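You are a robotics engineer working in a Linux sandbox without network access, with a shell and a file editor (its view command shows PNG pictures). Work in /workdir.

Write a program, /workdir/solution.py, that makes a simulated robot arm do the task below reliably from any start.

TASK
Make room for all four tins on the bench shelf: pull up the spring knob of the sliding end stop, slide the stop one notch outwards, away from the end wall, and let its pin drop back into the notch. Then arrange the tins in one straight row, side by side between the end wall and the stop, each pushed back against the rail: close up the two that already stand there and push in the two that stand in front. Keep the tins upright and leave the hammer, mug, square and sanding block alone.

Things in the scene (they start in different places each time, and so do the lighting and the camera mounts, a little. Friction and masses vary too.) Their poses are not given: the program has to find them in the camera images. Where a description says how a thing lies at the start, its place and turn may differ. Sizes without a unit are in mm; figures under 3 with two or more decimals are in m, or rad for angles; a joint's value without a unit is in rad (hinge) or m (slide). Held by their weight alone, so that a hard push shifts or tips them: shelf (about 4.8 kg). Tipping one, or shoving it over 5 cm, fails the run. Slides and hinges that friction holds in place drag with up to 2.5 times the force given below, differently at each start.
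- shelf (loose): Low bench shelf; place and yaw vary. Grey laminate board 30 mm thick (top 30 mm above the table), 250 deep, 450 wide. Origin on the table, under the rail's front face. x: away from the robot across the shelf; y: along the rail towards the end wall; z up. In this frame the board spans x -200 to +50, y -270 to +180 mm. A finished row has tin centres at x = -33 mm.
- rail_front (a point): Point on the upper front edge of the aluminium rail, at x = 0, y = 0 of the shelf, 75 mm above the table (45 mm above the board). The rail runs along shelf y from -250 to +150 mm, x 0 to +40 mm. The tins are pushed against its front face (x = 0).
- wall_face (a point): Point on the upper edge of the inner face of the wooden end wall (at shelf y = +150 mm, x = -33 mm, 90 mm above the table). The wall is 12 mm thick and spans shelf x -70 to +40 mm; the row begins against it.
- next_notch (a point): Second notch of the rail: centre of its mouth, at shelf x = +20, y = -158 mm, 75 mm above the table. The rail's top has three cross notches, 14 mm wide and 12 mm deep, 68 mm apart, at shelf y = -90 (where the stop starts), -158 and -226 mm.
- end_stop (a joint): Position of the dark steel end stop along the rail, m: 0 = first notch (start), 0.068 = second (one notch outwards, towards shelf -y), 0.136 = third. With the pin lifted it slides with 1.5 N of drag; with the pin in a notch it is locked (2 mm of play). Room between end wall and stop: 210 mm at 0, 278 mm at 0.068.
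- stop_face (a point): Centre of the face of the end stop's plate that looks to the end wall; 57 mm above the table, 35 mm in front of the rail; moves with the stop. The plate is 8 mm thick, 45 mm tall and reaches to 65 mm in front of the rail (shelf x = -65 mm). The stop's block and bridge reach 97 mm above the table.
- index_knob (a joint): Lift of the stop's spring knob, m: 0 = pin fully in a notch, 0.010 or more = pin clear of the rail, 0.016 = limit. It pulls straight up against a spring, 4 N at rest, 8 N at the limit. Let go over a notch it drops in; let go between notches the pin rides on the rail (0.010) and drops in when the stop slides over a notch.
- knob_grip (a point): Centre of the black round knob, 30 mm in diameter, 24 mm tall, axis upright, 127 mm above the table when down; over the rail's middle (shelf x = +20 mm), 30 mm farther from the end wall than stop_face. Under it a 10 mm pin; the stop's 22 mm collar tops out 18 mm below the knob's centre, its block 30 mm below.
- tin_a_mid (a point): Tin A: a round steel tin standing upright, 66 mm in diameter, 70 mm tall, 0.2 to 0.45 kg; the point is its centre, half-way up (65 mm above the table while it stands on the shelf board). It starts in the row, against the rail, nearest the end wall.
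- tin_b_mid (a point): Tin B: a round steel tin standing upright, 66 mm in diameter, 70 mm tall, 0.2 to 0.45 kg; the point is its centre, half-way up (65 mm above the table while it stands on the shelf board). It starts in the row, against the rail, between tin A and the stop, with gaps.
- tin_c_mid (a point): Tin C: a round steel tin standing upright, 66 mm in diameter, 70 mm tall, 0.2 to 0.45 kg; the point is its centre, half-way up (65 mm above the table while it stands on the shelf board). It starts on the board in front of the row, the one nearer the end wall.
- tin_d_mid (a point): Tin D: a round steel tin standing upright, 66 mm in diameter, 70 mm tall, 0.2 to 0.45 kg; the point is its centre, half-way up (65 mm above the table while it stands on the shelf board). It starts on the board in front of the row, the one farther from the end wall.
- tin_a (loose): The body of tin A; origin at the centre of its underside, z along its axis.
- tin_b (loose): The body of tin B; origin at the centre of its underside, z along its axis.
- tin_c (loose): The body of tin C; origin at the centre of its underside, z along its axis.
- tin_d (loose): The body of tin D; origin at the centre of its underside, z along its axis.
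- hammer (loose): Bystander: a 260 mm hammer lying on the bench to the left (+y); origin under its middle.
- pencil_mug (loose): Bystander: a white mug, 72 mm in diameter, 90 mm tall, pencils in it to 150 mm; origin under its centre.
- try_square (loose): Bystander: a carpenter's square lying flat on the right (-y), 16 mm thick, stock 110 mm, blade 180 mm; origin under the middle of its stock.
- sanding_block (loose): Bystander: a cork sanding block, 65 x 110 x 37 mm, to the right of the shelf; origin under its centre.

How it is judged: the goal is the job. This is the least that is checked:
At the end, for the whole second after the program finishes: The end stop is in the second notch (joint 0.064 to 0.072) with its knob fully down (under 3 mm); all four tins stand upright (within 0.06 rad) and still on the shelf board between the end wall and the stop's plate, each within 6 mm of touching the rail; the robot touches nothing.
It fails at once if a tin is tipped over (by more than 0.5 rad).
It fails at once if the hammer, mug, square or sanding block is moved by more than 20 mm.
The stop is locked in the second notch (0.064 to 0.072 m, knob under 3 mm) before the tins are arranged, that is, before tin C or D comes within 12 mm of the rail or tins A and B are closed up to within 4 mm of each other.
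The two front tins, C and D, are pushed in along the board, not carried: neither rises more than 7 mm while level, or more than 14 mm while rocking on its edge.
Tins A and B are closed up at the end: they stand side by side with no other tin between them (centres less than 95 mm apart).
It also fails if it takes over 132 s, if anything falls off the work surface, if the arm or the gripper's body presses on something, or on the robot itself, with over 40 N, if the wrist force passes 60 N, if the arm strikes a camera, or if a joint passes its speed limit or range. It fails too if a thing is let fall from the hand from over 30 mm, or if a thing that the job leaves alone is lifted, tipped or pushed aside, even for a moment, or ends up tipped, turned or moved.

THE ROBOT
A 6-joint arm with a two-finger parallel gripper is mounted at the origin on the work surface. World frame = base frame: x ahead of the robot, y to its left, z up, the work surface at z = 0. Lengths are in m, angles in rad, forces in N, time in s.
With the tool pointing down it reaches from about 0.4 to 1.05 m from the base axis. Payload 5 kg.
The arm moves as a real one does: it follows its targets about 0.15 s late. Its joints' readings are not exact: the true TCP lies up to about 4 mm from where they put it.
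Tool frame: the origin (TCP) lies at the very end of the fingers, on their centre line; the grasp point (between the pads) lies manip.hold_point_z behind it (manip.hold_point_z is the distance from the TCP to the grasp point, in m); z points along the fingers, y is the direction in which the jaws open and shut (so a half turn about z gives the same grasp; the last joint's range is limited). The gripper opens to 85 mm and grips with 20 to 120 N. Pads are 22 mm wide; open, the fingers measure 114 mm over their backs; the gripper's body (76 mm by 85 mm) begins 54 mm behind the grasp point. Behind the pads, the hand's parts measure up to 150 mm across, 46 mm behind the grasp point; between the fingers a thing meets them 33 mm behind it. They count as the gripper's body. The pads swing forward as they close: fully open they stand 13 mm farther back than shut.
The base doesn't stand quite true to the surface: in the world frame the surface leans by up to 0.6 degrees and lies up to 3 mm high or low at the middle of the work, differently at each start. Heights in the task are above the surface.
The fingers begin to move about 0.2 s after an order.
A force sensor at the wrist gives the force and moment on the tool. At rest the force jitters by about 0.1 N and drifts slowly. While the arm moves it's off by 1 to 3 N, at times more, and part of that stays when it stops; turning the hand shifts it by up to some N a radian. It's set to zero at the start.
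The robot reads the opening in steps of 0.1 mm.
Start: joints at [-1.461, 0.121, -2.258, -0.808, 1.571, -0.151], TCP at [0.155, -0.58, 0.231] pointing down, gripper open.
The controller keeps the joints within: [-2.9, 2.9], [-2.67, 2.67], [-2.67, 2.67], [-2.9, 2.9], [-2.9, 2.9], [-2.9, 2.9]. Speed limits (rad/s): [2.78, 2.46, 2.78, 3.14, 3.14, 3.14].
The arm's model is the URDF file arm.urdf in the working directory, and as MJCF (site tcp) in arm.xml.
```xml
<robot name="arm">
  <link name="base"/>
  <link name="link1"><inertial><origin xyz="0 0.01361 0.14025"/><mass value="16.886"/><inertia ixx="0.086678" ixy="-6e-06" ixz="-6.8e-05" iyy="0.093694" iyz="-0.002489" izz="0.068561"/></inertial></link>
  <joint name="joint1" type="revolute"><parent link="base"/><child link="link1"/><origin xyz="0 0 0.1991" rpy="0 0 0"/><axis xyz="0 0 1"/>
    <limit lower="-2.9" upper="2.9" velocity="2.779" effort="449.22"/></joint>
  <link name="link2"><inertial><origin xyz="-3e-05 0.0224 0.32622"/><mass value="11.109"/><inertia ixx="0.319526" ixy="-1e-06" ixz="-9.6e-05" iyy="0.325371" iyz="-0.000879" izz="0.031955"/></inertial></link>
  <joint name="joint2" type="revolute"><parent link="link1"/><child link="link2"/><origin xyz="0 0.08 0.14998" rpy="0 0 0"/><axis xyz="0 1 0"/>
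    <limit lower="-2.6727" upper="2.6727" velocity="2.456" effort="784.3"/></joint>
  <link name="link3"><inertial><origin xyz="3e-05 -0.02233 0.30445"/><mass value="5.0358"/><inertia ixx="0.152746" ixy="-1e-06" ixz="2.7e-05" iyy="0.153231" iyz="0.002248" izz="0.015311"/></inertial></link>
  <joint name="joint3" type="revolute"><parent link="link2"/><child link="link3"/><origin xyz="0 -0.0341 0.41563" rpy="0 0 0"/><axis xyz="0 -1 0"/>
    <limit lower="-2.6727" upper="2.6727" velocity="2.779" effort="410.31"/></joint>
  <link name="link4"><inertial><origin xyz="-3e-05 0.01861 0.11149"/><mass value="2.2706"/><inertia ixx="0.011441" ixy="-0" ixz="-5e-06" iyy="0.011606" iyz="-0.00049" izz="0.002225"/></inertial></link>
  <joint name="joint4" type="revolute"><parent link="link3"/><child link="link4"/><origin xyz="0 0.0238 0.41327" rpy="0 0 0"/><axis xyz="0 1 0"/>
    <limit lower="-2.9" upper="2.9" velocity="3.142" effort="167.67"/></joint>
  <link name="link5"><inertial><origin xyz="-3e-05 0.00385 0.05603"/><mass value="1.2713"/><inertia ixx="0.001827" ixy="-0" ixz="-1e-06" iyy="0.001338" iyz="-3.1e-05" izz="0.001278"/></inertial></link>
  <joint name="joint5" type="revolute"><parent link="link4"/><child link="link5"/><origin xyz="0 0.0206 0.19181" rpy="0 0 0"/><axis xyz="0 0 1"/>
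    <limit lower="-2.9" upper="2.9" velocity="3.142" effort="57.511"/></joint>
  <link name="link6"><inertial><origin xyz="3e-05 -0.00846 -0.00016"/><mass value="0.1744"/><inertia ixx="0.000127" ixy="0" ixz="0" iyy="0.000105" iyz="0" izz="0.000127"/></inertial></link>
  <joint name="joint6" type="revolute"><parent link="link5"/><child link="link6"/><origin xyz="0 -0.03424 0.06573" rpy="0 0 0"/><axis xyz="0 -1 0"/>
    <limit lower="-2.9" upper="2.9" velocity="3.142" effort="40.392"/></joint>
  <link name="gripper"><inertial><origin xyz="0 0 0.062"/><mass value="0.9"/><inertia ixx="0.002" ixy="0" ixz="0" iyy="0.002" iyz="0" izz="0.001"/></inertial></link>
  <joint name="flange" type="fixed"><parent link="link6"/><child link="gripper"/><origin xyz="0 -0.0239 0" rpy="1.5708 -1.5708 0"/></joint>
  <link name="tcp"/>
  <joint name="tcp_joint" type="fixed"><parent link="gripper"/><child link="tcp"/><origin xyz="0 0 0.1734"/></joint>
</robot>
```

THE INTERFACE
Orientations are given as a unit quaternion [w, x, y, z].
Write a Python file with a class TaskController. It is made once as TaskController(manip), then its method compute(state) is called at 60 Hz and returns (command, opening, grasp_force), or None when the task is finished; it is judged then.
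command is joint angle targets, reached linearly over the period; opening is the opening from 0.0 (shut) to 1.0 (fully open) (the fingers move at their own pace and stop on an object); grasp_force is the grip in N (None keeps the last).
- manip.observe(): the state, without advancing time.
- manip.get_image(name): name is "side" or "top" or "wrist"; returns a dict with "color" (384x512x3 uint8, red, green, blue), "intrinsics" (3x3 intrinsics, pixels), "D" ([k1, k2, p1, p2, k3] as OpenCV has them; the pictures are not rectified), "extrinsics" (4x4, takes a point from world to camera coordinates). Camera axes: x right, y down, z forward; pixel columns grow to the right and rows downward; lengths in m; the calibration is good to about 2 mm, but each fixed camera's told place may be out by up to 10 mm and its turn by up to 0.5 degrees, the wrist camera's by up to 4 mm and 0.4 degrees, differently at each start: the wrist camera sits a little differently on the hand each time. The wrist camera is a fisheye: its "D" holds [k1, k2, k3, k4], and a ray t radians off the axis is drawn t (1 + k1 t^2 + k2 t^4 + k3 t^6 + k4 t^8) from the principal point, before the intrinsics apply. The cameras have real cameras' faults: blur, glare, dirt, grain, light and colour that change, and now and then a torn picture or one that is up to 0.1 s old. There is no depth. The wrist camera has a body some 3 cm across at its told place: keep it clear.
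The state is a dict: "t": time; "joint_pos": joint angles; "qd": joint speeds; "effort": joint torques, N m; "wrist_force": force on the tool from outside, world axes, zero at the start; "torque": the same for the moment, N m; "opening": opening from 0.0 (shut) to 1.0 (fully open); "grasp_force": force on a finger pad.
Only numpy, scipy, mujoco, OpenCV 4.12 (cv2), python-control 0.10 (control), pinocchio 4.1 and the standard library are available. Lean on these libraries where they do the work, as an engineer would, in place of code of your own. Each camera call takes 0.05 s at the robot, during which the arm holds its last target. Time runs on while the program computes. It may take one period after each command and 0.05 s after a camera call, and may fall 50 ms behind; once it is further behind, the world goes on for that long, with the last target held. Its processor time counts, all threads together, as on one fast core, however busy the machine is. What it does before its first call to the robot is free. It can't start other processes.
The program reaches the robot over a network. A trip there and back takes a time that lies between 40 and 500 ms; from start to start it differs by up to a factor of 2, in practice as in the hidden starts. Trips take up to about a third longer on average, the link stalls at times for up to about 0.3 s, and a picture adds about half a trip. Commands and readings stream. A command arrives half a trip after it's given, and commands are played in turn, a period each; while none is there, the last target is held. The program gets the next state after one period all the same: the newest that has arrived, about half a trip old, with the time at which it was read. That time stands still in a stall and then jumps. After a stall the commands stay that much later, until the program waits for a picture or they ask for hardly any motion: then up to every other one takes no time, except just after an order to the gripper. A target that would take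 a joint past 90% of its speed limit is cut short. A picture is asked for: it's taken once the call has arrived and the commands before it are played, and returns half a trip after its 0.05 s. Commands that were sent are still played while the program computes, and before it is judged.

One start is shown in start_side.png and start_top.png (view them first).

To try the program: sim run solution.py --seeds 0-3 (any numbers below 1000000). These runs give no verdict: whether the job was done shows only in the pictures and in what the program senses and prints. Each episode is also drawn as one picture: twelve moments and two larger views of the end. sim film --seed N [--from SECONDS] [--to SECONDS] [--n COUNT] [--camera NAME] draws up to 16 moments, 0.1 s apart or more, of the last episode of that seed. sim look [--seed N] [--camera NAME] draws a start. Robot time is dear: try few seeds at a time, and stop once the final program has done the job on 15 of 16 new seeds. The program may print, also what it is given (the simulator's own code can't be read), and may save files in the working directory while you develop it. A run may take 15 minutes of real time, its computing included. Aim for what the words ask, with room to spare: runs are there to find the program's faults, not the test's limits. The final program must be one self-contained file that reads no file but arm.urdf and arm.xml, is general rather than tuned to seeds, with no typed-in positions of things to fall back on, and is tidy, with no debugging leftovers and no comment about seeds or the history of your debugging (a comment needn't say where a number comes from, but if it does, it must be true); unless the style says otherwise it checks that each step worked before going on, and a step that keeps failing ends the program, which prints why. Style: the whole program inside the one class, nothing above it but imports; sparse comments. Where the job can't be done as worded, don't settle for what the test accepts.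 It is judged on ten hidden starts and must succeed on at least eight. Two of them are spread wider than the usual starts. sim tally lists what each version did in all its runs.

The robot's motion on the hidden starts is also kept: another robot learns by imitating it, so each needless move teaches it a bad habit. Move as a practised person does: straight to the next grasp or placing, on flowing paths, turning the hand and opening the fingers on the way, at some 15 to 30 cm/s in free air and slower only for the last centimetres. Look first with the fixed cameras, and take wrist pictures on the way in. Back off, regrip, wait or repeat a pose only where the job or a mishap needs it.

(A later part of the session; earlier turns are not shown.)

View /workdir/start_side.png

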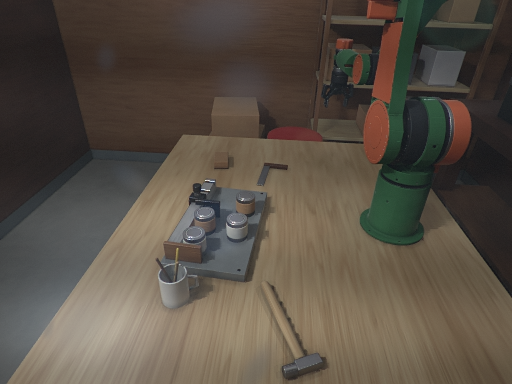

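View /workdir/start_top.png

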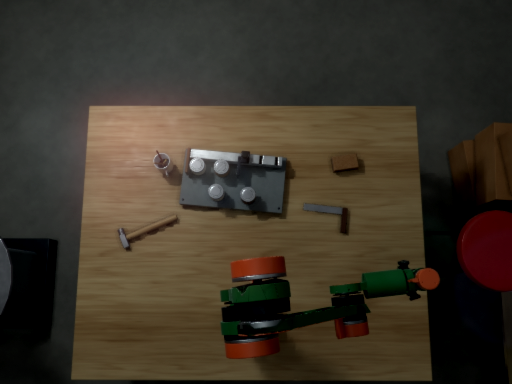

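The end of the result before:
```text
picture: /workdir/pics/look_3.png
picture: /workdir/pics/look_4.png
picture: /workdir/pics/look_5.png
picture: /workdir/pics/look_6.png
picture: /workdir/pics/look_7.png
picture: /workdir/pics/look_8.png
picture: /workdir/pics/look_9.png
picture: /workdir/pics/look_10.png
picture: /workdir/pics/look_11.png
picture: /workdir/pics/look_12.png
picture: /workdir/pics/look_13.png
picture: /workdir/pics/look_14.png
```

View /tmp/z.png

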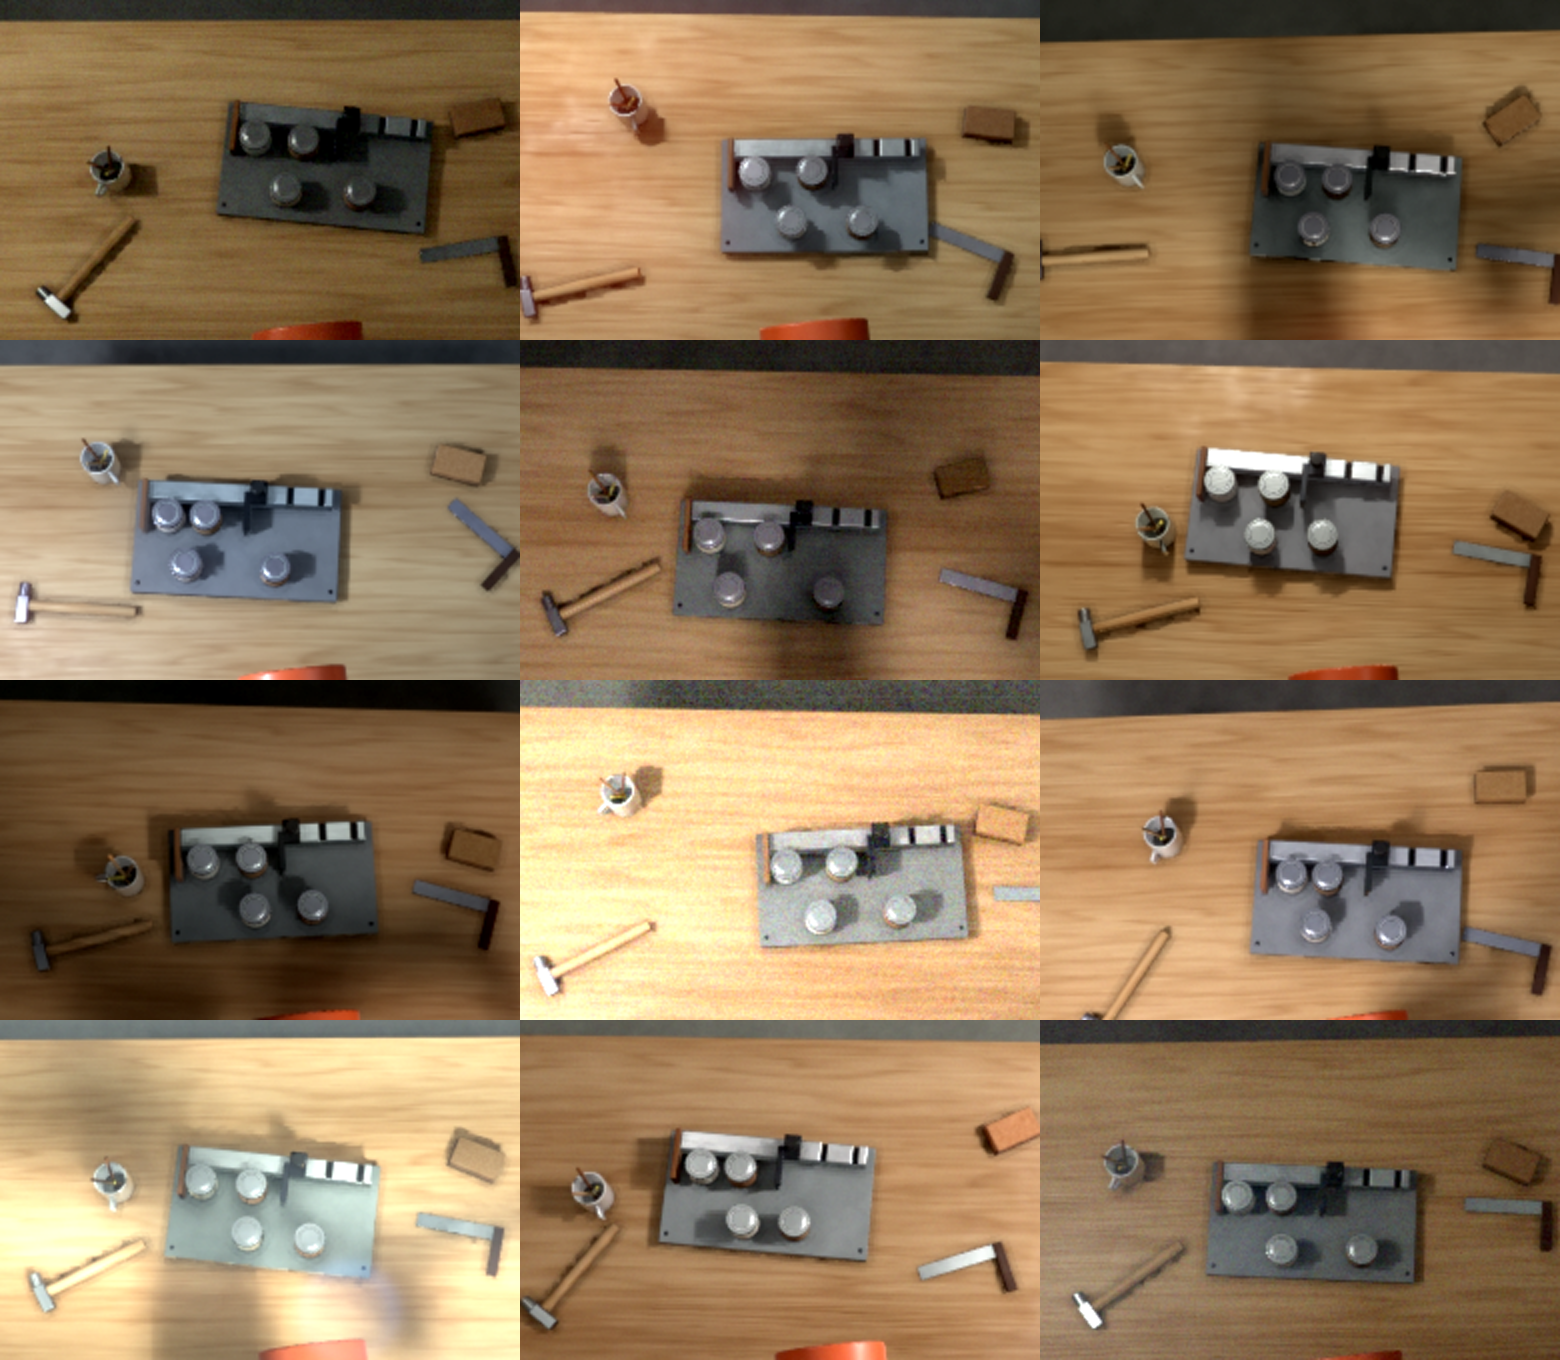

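```bash
cd /workdir; cat > dev/k.py <<'E'
import mujoco,numpy as np,pickle
np.set_printoptions(precision=4,suppress=True)
m=mujoco.MjModel.from_xml_path('arm.xml');d=mujoco.MjData(m)
for k in (0,1):
    p=pickle.load(open(f'data/probe{k}.pkl','rb'))
    d.qpos[:]=p['st']['joint_pos'];mujoco.mj_kinematics(m,d)
    T=np.eye(4);T[:3,:3]=d.site_xmat[0].reshape(3,3);T[:3,3]=d.site_xpos[0]
    print(T);print(np.linalg.inv(T)@np.linalg.inv(p['wrist']['extrinsics']))
    for c in('top','side'):print(c,np.linalg.inv(p[c]['extrinsics'])[:3,3])
import cv2
im=[cv2.resize(pickle.load(open(f'data/probe{k}.pkl','rb'))['wrist']['color'][190:340,90:380,::-1],None,fx=4,fy=4,interpolation=cv2.INTER_CUBIC) for k in (0,1)]
cv2.imwrite('/tmp/z.png',cv2.vconcat(im))
E
python dev/k.py
```

View /tmp/z.png

```text
[[ 0.2578 -0.9662 -0.0001  0.1547]
 [-0.9662 -0.2578  0.0006 -0.5796]
 [-0.0006 -0.0001 -1.      0.231 ]
 [ 0.      0.      0.      1.    ]]
[[ 0.0011 -0.9611 -0.2763  0.071 ]
 [ 1.      0.0012 -0.0003  0.0158]
 [ 0.0006 -0.2763  0.9611 -0.1422]
 [ 0.      0.      0.      1.    ]]
top [0.141  0.0105 2.104 ]
side [0.4245 0.9546 0.716 ]
[[ 0.2579 -0.9662 -0.0001  0.1547]
 [-0.9662 -0.2579  0.0009 -0.5794]
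 [-0.0009 -0.0001 -1.      0.2308]
 [ 0.      0.      0.      1.    ]]
[[ 0.0011 -0.9612 -0.276   0.071 ]
 [ 1.      0.0012 -0.0002  0.0158]
 [ 0.0006 -0.276   0.9612 -0.1424]
 [ 0.      0.      0.      1.    ]]
top [ 0.1296 -0.0247  2.125 ]
side [0.4021 0.9532 0.7278]
```

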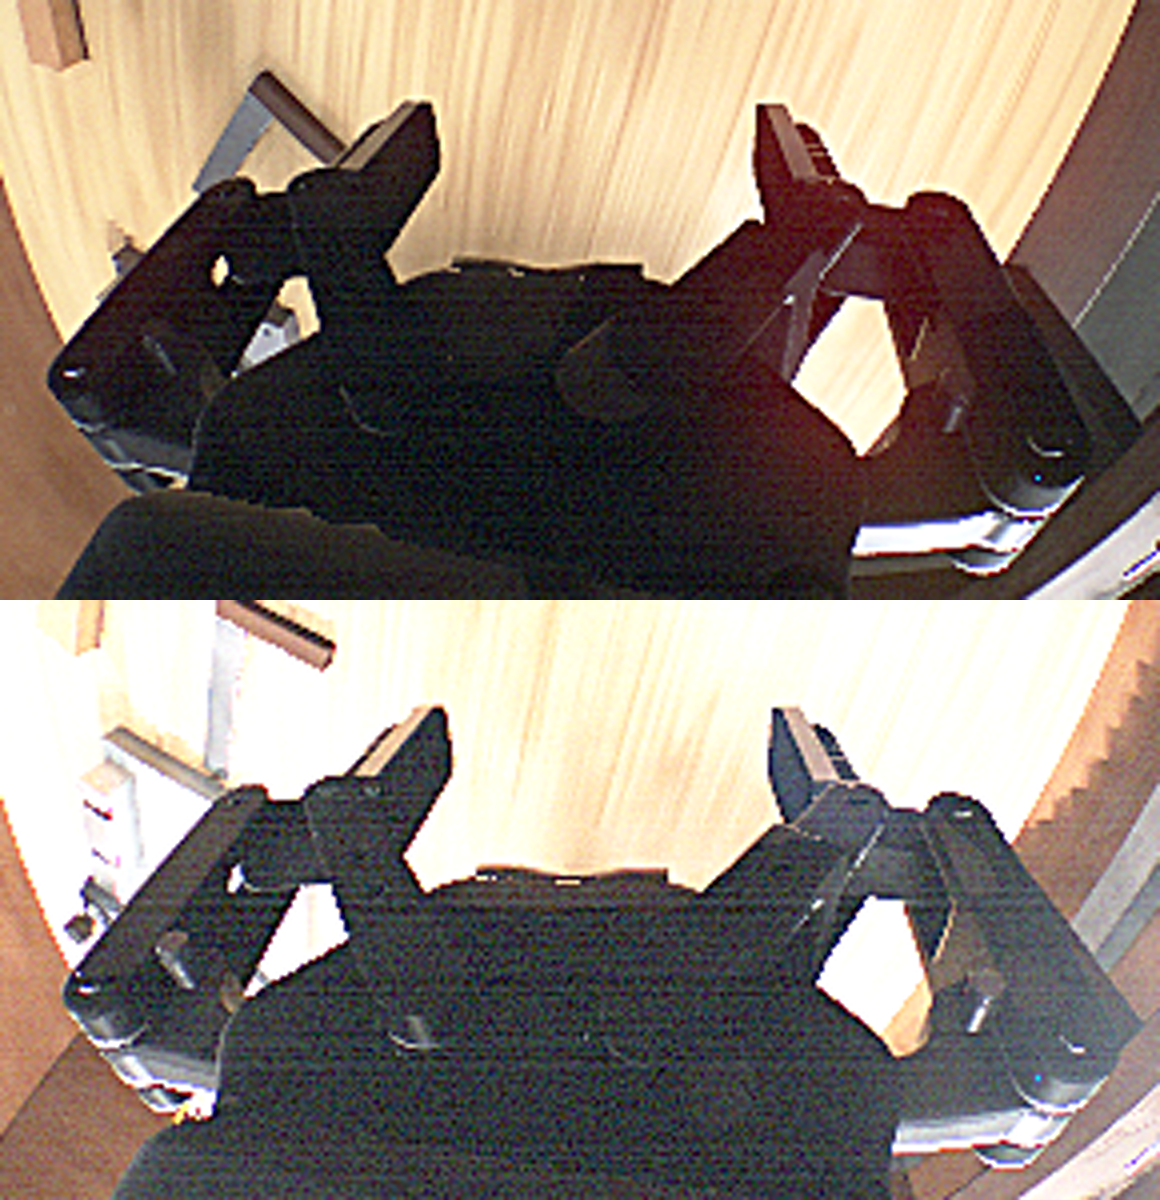

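```bash
cd /workdir; cat > dev/probe2.py <<'E'
import numpy as np, pickle, glob, cv2, mujoco
from scipy.spatial.transform import Rotation as Rot
class TaskController:
    def __init__(s, manip):
        s.m=manip; s.model=mujoco.MjModel.from_xml_path('arm.xml'); s.data=mujoco.MjData(s.model); s.g=s.run(); s.op=1.0
    def compute(s, st):
        s.st=st
        q=next(s.g,None)
        return None if q is None else (q,s.op,40)
    def fk(s,q):
        s.data.qpos[:]=q; mujoco.mj_kinematics(s.model,s.data); mujoco.mj_comPos(s.model,s.data)
        return s.data.site_xpos[0].copy(), s.data.site_xmat[0].reshape(3,3).copy()
    def ik(s,p,q):
        R=Rot.from_euler('ZYX',[p[3],-p[4],np.pi]).as_matrix(); J=np.zeros((6,6))
        for _ in range(10):
            x,r=s.fk(q); e=np.r_[p[:3]-x,Rot.from_matrix(R@r.T).as_rotvec()]
            if np.abs(e).max()<1e-5:break
            mujoco.mj_jacSite(s.model,s.data,J[:3],J[3:],0); q=q+np.linalg.solve(J,e)
        return q
    def move(s,p,T):
        a=s.p;n=int(T*60)
        for i in range(1,n+1):
            u=i/n;u=u**3*(10-15*u+6*u*u); s.p=a+(np.array(p)-a)*u; s.q=s.ik(s.p,s.q); yield s.q
    @staticmethod
    def coarse(im):
        c=cv2.GaussianBlur(im['color'].astype(np.float32),(0,0),0.8)
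        wood=(c[...,0]-c[...,2])/(c.sum(2)+20)
        h=.005;n=200;g=(np.arange(n)-n/2)*h;U,V=np.meshgrid(g,g,indexing='ij');best=(-9,)
        E=im['extrinsics'];K=im['intrinsics']
        for yaw in np.radians(np.arange(-40,41,2.)):
            cs,sn=np.cos(yaw),np.sin(yaw)
            P=np.stack([.6+cs*U-sn*V,sn*U+cs*V,0*U+.03],-1);pc=(P@E[:3,:3].T+E[:3,3])@K.T
            w=cv2.remap(wood,(pc[...,0]/pc[...,2]).astype('f4'),(pc[...,1]/pc[...,2]).astype('f4'),cv2.INTER_LINEAR)
            a=cv2.blur(w,(91,3));b=cv2.blur(w,(3,51))
            d=[np.roll(a,-27,0)-np.roll(a,-23,0),np.roll(a,27,0)-np.roll(a,23,0),np.roll(b,-47,1)-np.roll(b,-43,1),np.roll(b,47,1)-np.roll(b,43,1)]
            sc=(np.sum(d,0)+2*np.min(d,0));sc[:30]=sc[-30:]=0;sc[:,:48]=sc[:,-48:]=0
            i=np.unravel_index(sc.argmax(),sc.shape)
            if sc[i]>best[0]:best=(sc[i],P[i][0]+cs*.075-sn*.045,P[i][1]+sn*.075+cs*.045,yaw)
        return best
    def run(s):
        s.q=np.array(s.st['joint_pos']);x,r=s.fk(s.q);s.p=np.r_[x,np.arctan2(r[1,0],r[0,0]),0]
        L=[]
        def snap(c):
            im=s.m.get_image(c);im['name']=c;im['st']=s.m.observe();im['q']=s.q;L.append(im);return im
        _,X,Y,A=s.coarse(snap('top'));snap('side');snap('wrist');print(X,Y,A)
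        W=lambda x,y,z,a,t=0:np.array([X+np.cos(A)*x-np.sin(A)*y,Y+np.sin(A)*x+np.cos(A)*y,z,A+a,t])
        for p,T,op in ((W(-.03,-.15,.22,1.57),3.5,1),(W(.02,-.09,.175,1.57),1,1),(W(-.12,-.05,.20,0),1.6,1),(W(-.08,-.02,.13,0,.1),1,.35)):
            s.op=op
            yield from s.move(p,T)
            for _ in range(18): yield s.q
            snap('wrist')
        snap('top');snap('side')
        pickle.dump((L,(X,Y,A)),open(f'data/views{len(glob.glob("data/views*"))}.pkl','wb'))
E
cat > dev/t1.py <<'E'
import sys,pickle,cv2,numpy as np,time
sys.path.insert(0,'dev');from probe2 import TaskController as T
p=pickle.load(open('data/probe0.pkl','rb'))['top']
for k in range(3,15):
    im=dict(p);im['color']=cv2.imread(f'pics/look_{k}.png')[...,::-1]
    t=time.time();print(k-1,np.round(T.coarse(im),3),round(time.time()-t,3))
E
python dev/t1.py
```

```text
2 [ 1.232  0.687 -0.041 -0.07 ] 0.255
3 [1.005 0.62  0.011 0.035] 0.276
4 [ 1.216  0.604 -0.025 -0.035] 0.266
5 [ 0.777  0.61   0.15  -0.035] 0.284
6 [ 1.048  0.563  0.096 -0.035] 0.267
7 [ 1.117  0.673  0.115 -0.07 ] 0.264
8 [1.327 0.604 0.081 0.07 ] 0.261
9 [ 0.779  0.6   -0.07   0.07 ] 0.274
10 [ 1.113  0.569 -0.024 -0.035] 0.263
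11 [ 0.645  0.635  0.068 -0.07 ] 0.276
12 [ 0.99   0.669  0.125 -0.07 ] 0.282
13 [0.939 0.605 0.075 0.   ] 0.243
```

```bash
cd /workdir; cat > dev/t2.py <<'E'
import sys,numpy as np
sys.path.insert(0,'dev');from probe2 import TaskController as T
np.set_printoptions(precision=3,suppress=True)
s=T(None)
for z in (.058,.12):
 for tilt in (-.2,-.1,0,.1,.2,.3):
  q=np.array([0,.5,-2.2,-1.1,1.57,0.])
  for r in np.arange(.6,.3,-.005):
    q2=s.ik(np.array([r,0,z,0,tilt]),q)
    if abs(q2[2])>2.65:break
    q=q2
  s.fk(q);print(z,tilt,round(r+.005,3),q,s.data.xpos[4])
E
python dev/t2.py; sim run dev/probe2.py --seeds 6,9 || sim run dev/probe2.py --seeds 9-10
```

```text
0.058 -0.2 0.42 [-0.195  0.329 -2.642 -1.204  1.532 -0.191] [0.214 0.029 0.335]
0.058 -0.1 0.445 [-0.194  0.435 -2.639 -1.405  1.552 -0.193] [0.213 0.029 0.314]
0.058 0 0.46 [-0.198  0.557 -2.648 -1.634  1.571 -0.198] [0.203 0.03  0.29 ]
0.058 0.1 0.475 [-0.201  0.693 -2.641 -1.861  1.591 -0.2  ] [0.197 0.031 0.263]
0.058 0.2 0.475 [-0.212  0.858 -2.649 -2.132  1.613 -0.208] [0.178 0.033 0.235]
0.058 0.3 0.47 [-0.227  1.044 -2.644 -2.409  1.637 -0.217] [0.157 0.035 0.205]
0.12 -0.2 0.415 [-0.197  0.025 -2.641 -0.899  1.532 -0.193] [0.209 0.029 0.397]
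0.12 -0.1 0.445 [-0.194  0.131 -2.642 -1.104  1.552 -0.193] [0.213 0.029 0.376]
0.12 0 0.47 [-0.193  0.247 -2.645 -1.322  1.571 -0.193] [0.213 0.029 0.352]
0.12 0.1 0.49 [-0.195  0.377 -2.646 -1.551  1.59  -0.194] [0.211 0.029 0.325]
0.12 0.2 0.505 [-0.198  0.519 -2.644 -1.788  1.61  -0.194] [0.207 0.029 0.297]
0.12 0.3 0.51 [-0.206  0.677 -2.646 -2.046  1.631 -0.197] [0.196 0.03  0.267]
seed 6: ran (13.38 s, 0.06 s of it while the program computed)
  peaks (forces smoothed over 0.04 s; joint_speed as a share of its limit): {'wrist_N': 0.81, 'joint_speed': 0.58}
  printed:
    0.58 0.08499999999999999 0.0
seed 9: ran (15.08 s, 0.06 s of it while the program computed)
  peaks (forces smoothed over 0.04 s; joint_speed as a share of its limit): {'wrist_N': 0.73, 'joint_speed': 0.55}
  printed:
    0.6191488491785448 -0.05880749590942758 0.06981317007977318
seed 6 drawn, picture: /workdir/pics/film_4_6.png
seed 9 drawn, picture: /workdir/pics/film_4_9.png
2 run
```

```bash
cd /workdir; python -c "
import pickle,cv2,numpy as np
for k in (0,1):
  L,_=pickle.load(open(f'data/views{k}.pkl','rb'))
  im=[cv2.resize(l['color'][...,::-1],None,fx=1.8,fy=1.8,interpolation=cv2.INTER_CUBIC) for l in L[3:7]]
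  cv2.imwrite(f'/tmp/z{k}.png',cv2.vconcat([cv2.hconcat(im[:2]),cv2.hconcat(im[2:])]))
  for l in L: print(l['name'],l['st']['t'],l['q'].round(3),(l['st']['joint_pos']-l['q']).round(4))
"
```

View /tmp/z0.png

View /workdir/pics/film_4_6.png

```text
top 0.2417 [-1.461  0.121 -2.259 -0.808  1.571 -0.151] [ 0.  0. -0. -0. -0. -0.]
side 0.7083 [-1.461  0.121 -2.259 -0.808  1.571 -0.151] [ 0.  0. -0. -0.  0. -0.]
wrist 1.2833 [-1.461  0.121 -2.259 -0.808  1.571 -0.151] [ 0.  0.  0.  0. -0. -0.]
wrist 5.45 [-0.281  0.045 -2.384 -0.858  1.571 -1.851] [-0.0004 -0.0004 -0.0002 -0.0001  0.      0.    ]
wrist 7.1667 [-0.159  0.26  -2.295 -0.984  1.571 -1.729] [-0.0007 -0.0019 -0.0005  0.0001  0.     -0.0001]
wrist 9.4833 [-0.121 -0.131 -2.625 -0.923  1.571 -0.121] [-0.      0.0013  0.0005 -0.0003  0.     -0.0003]
wrist 11.2167 [-0.053  0.342 -2.612 -1.483  1.576 -0.053] [-0.0003 -0.005  -0.0004  0.0004 -0.0001 -0.    ]
top 11.6167 [-0.053  0.342 -2.612 -1.483  1.576 -0.053] [-0.     -0.0001 -0.      0.     -0.      0.    ]
side 11.9667 [-0.053  0.342 -2.612 -1.483  1.576 -0.053] [ 0.     -0.0001 -0.      0.     -0.      0.    ]
top 0.4667 [-1.461  0.121 -2.258 -0.808  1.571 -0.151] [-0.     -0.0003 -0.     -0.      0.      0.    ]
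side 1.1333 [-1.461  0.121 -2.258 -0.808  1.571 -0.151] [-0.     -0.0003 -0.     -0.      0.     -0.    ]
wrist 1.675 [-1.461  0.121 -2.258 -0.808  1.571 -0.151] [-0.     -0.0003 -0.     -0.      0.      0.    ]
wrist 6.0667 [-0.48   0.22  -2.174 -0.824  1.571 -2.12 ] [-0.0003 -0.0003 -0.0002 -0.      0.      0.    ]
wrist 7.9167 [-0.361  0.369 -2.128 -0.926  1.571 -2.001] [-0.0007 -0.0015 -0.0001  0.0001  0.     -0.    ]
wrist 10.3917 [-0.404  0.015 -2.493 -0.937  1.571 -0.474] [ 0.0002  0.0009  0.0005 -0.0002  0.     -0.0002]
wrist 12.3917 [-0.337  0.376 -2.502 -1.398  1.61  -0.405] [-0.0002 -0.0024 -0.0003  0.0002 -0.0001 -0.    ]
top 12.9667 [-0.337  0.376 -2.502 -1.398  1.61  -0.405] [ 0.     -0.0001 -0.      0.     -0.      0.    ]
side 13.5917 [-0.337  0.376 -2.502 -1.398  1.61  -0.405] [ 0.     -0.0001 -0.      0.     -0.      0.    ]
```

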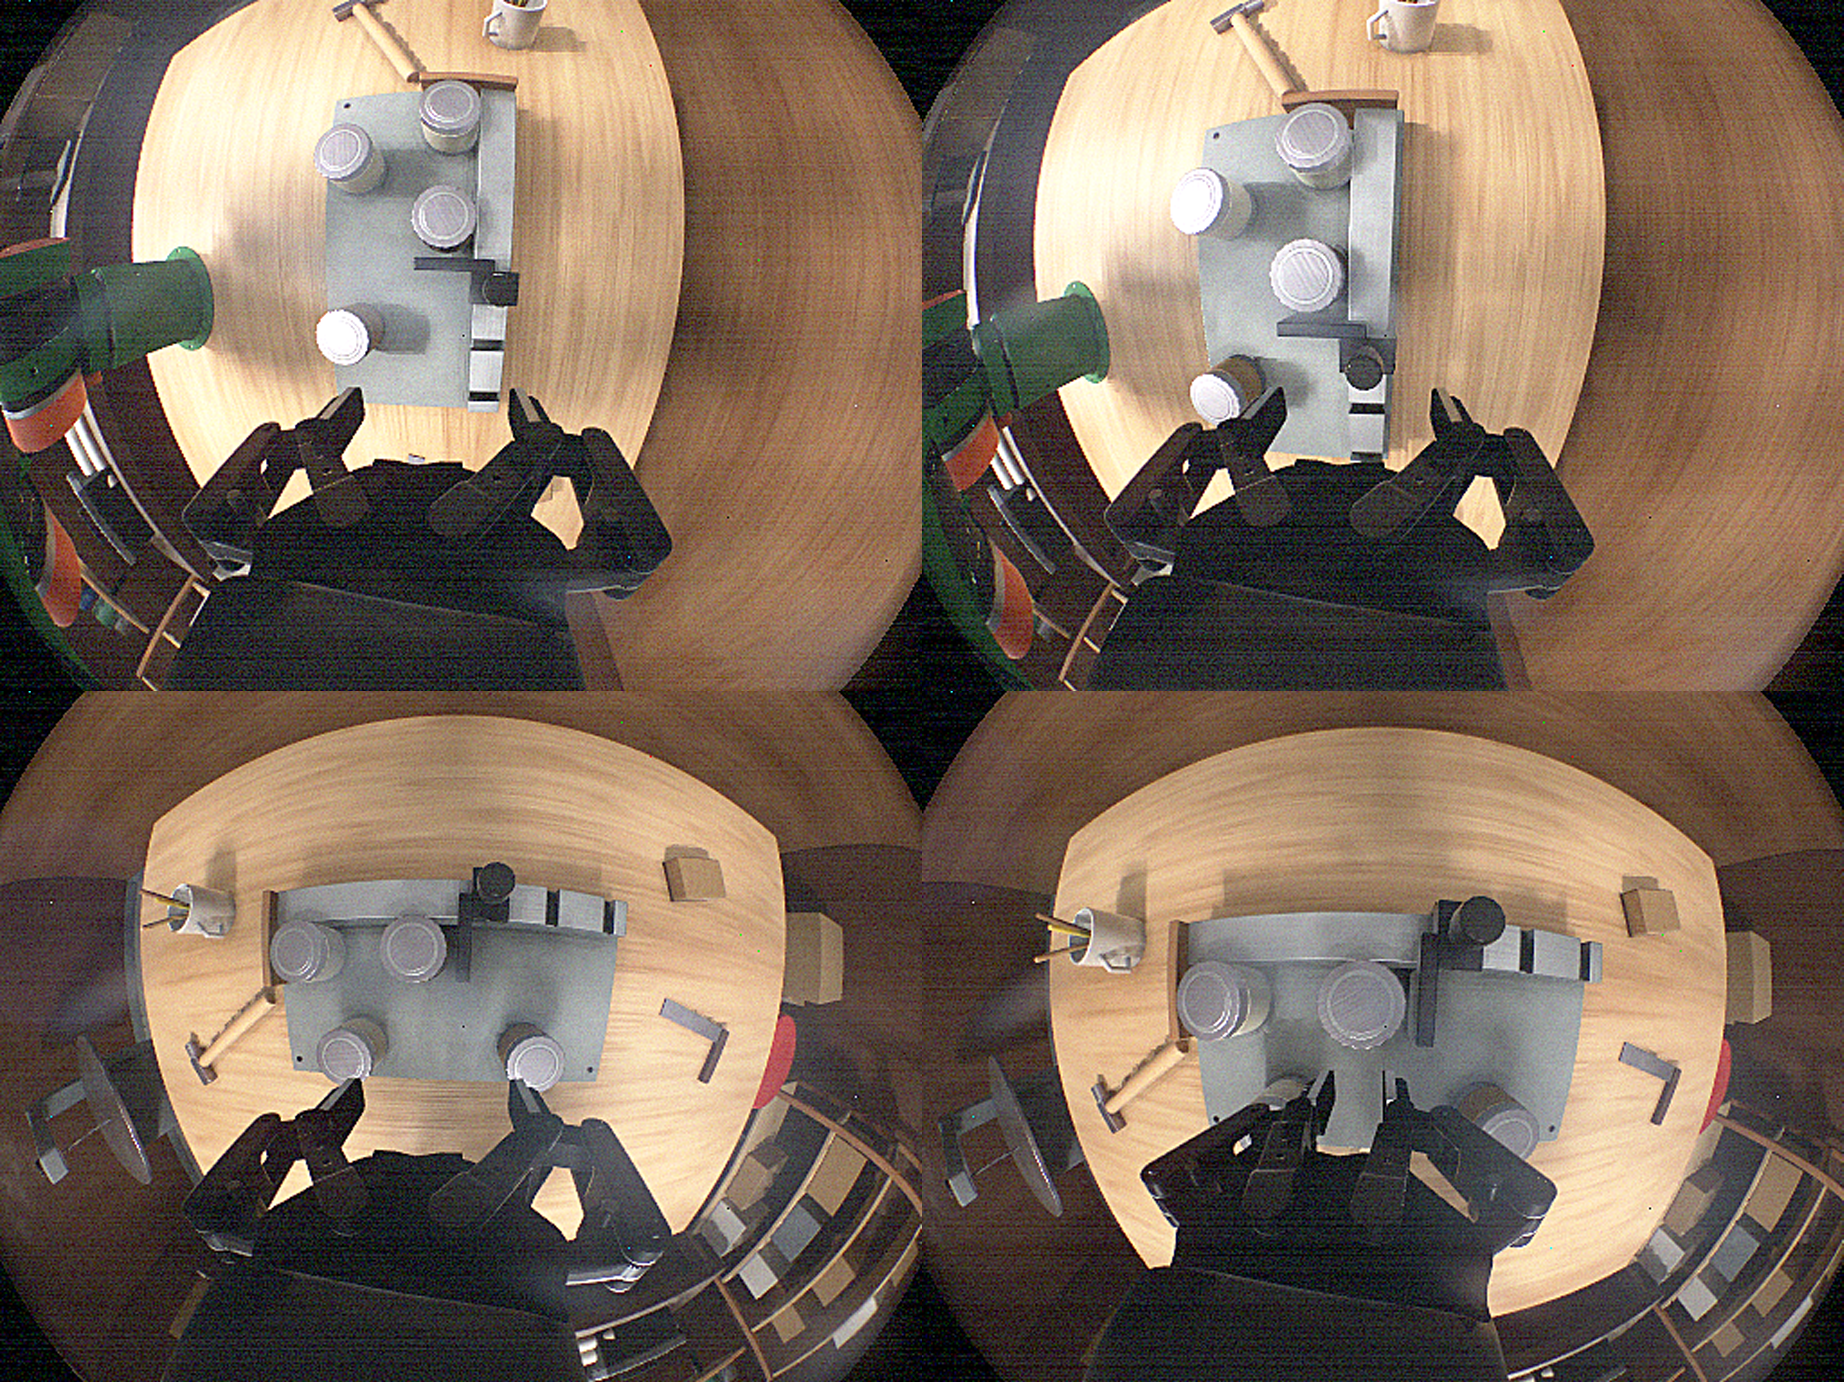

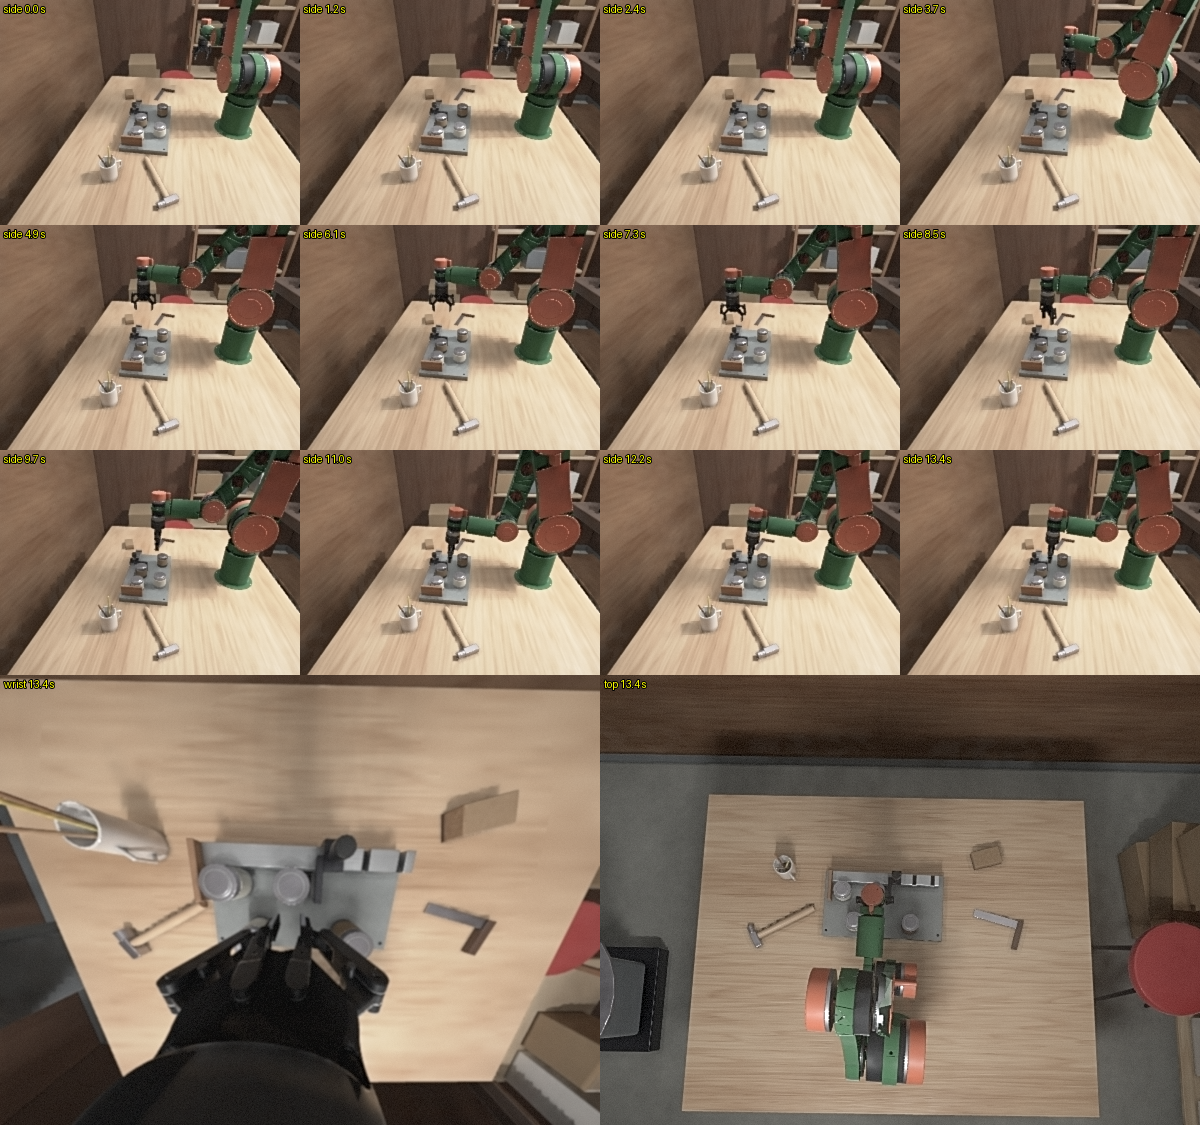

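```bash
cd /workdir; python -c "
import pickle,cv2,numpy as np
o=[]
for k in (0,1):
  L,_=pickle.load(open(f'data/views{k}.pkl','rb'))
  z=lambda a:cv2.resize(a[...,::-1],None,fx=4,fy=4,interpolation=cv2.INTER_CUBIC)
  o.append(cv2.hconcat([z(L[3]['color'][30:250,160:310]),z(L[4]['color'][30:250,140:300]),z(L[6]['color'][50:270,200:380])]))
cv2.imwrite('/tmp/z.png',cv2.vconcat(o))
"
```

View /tmp/z.png

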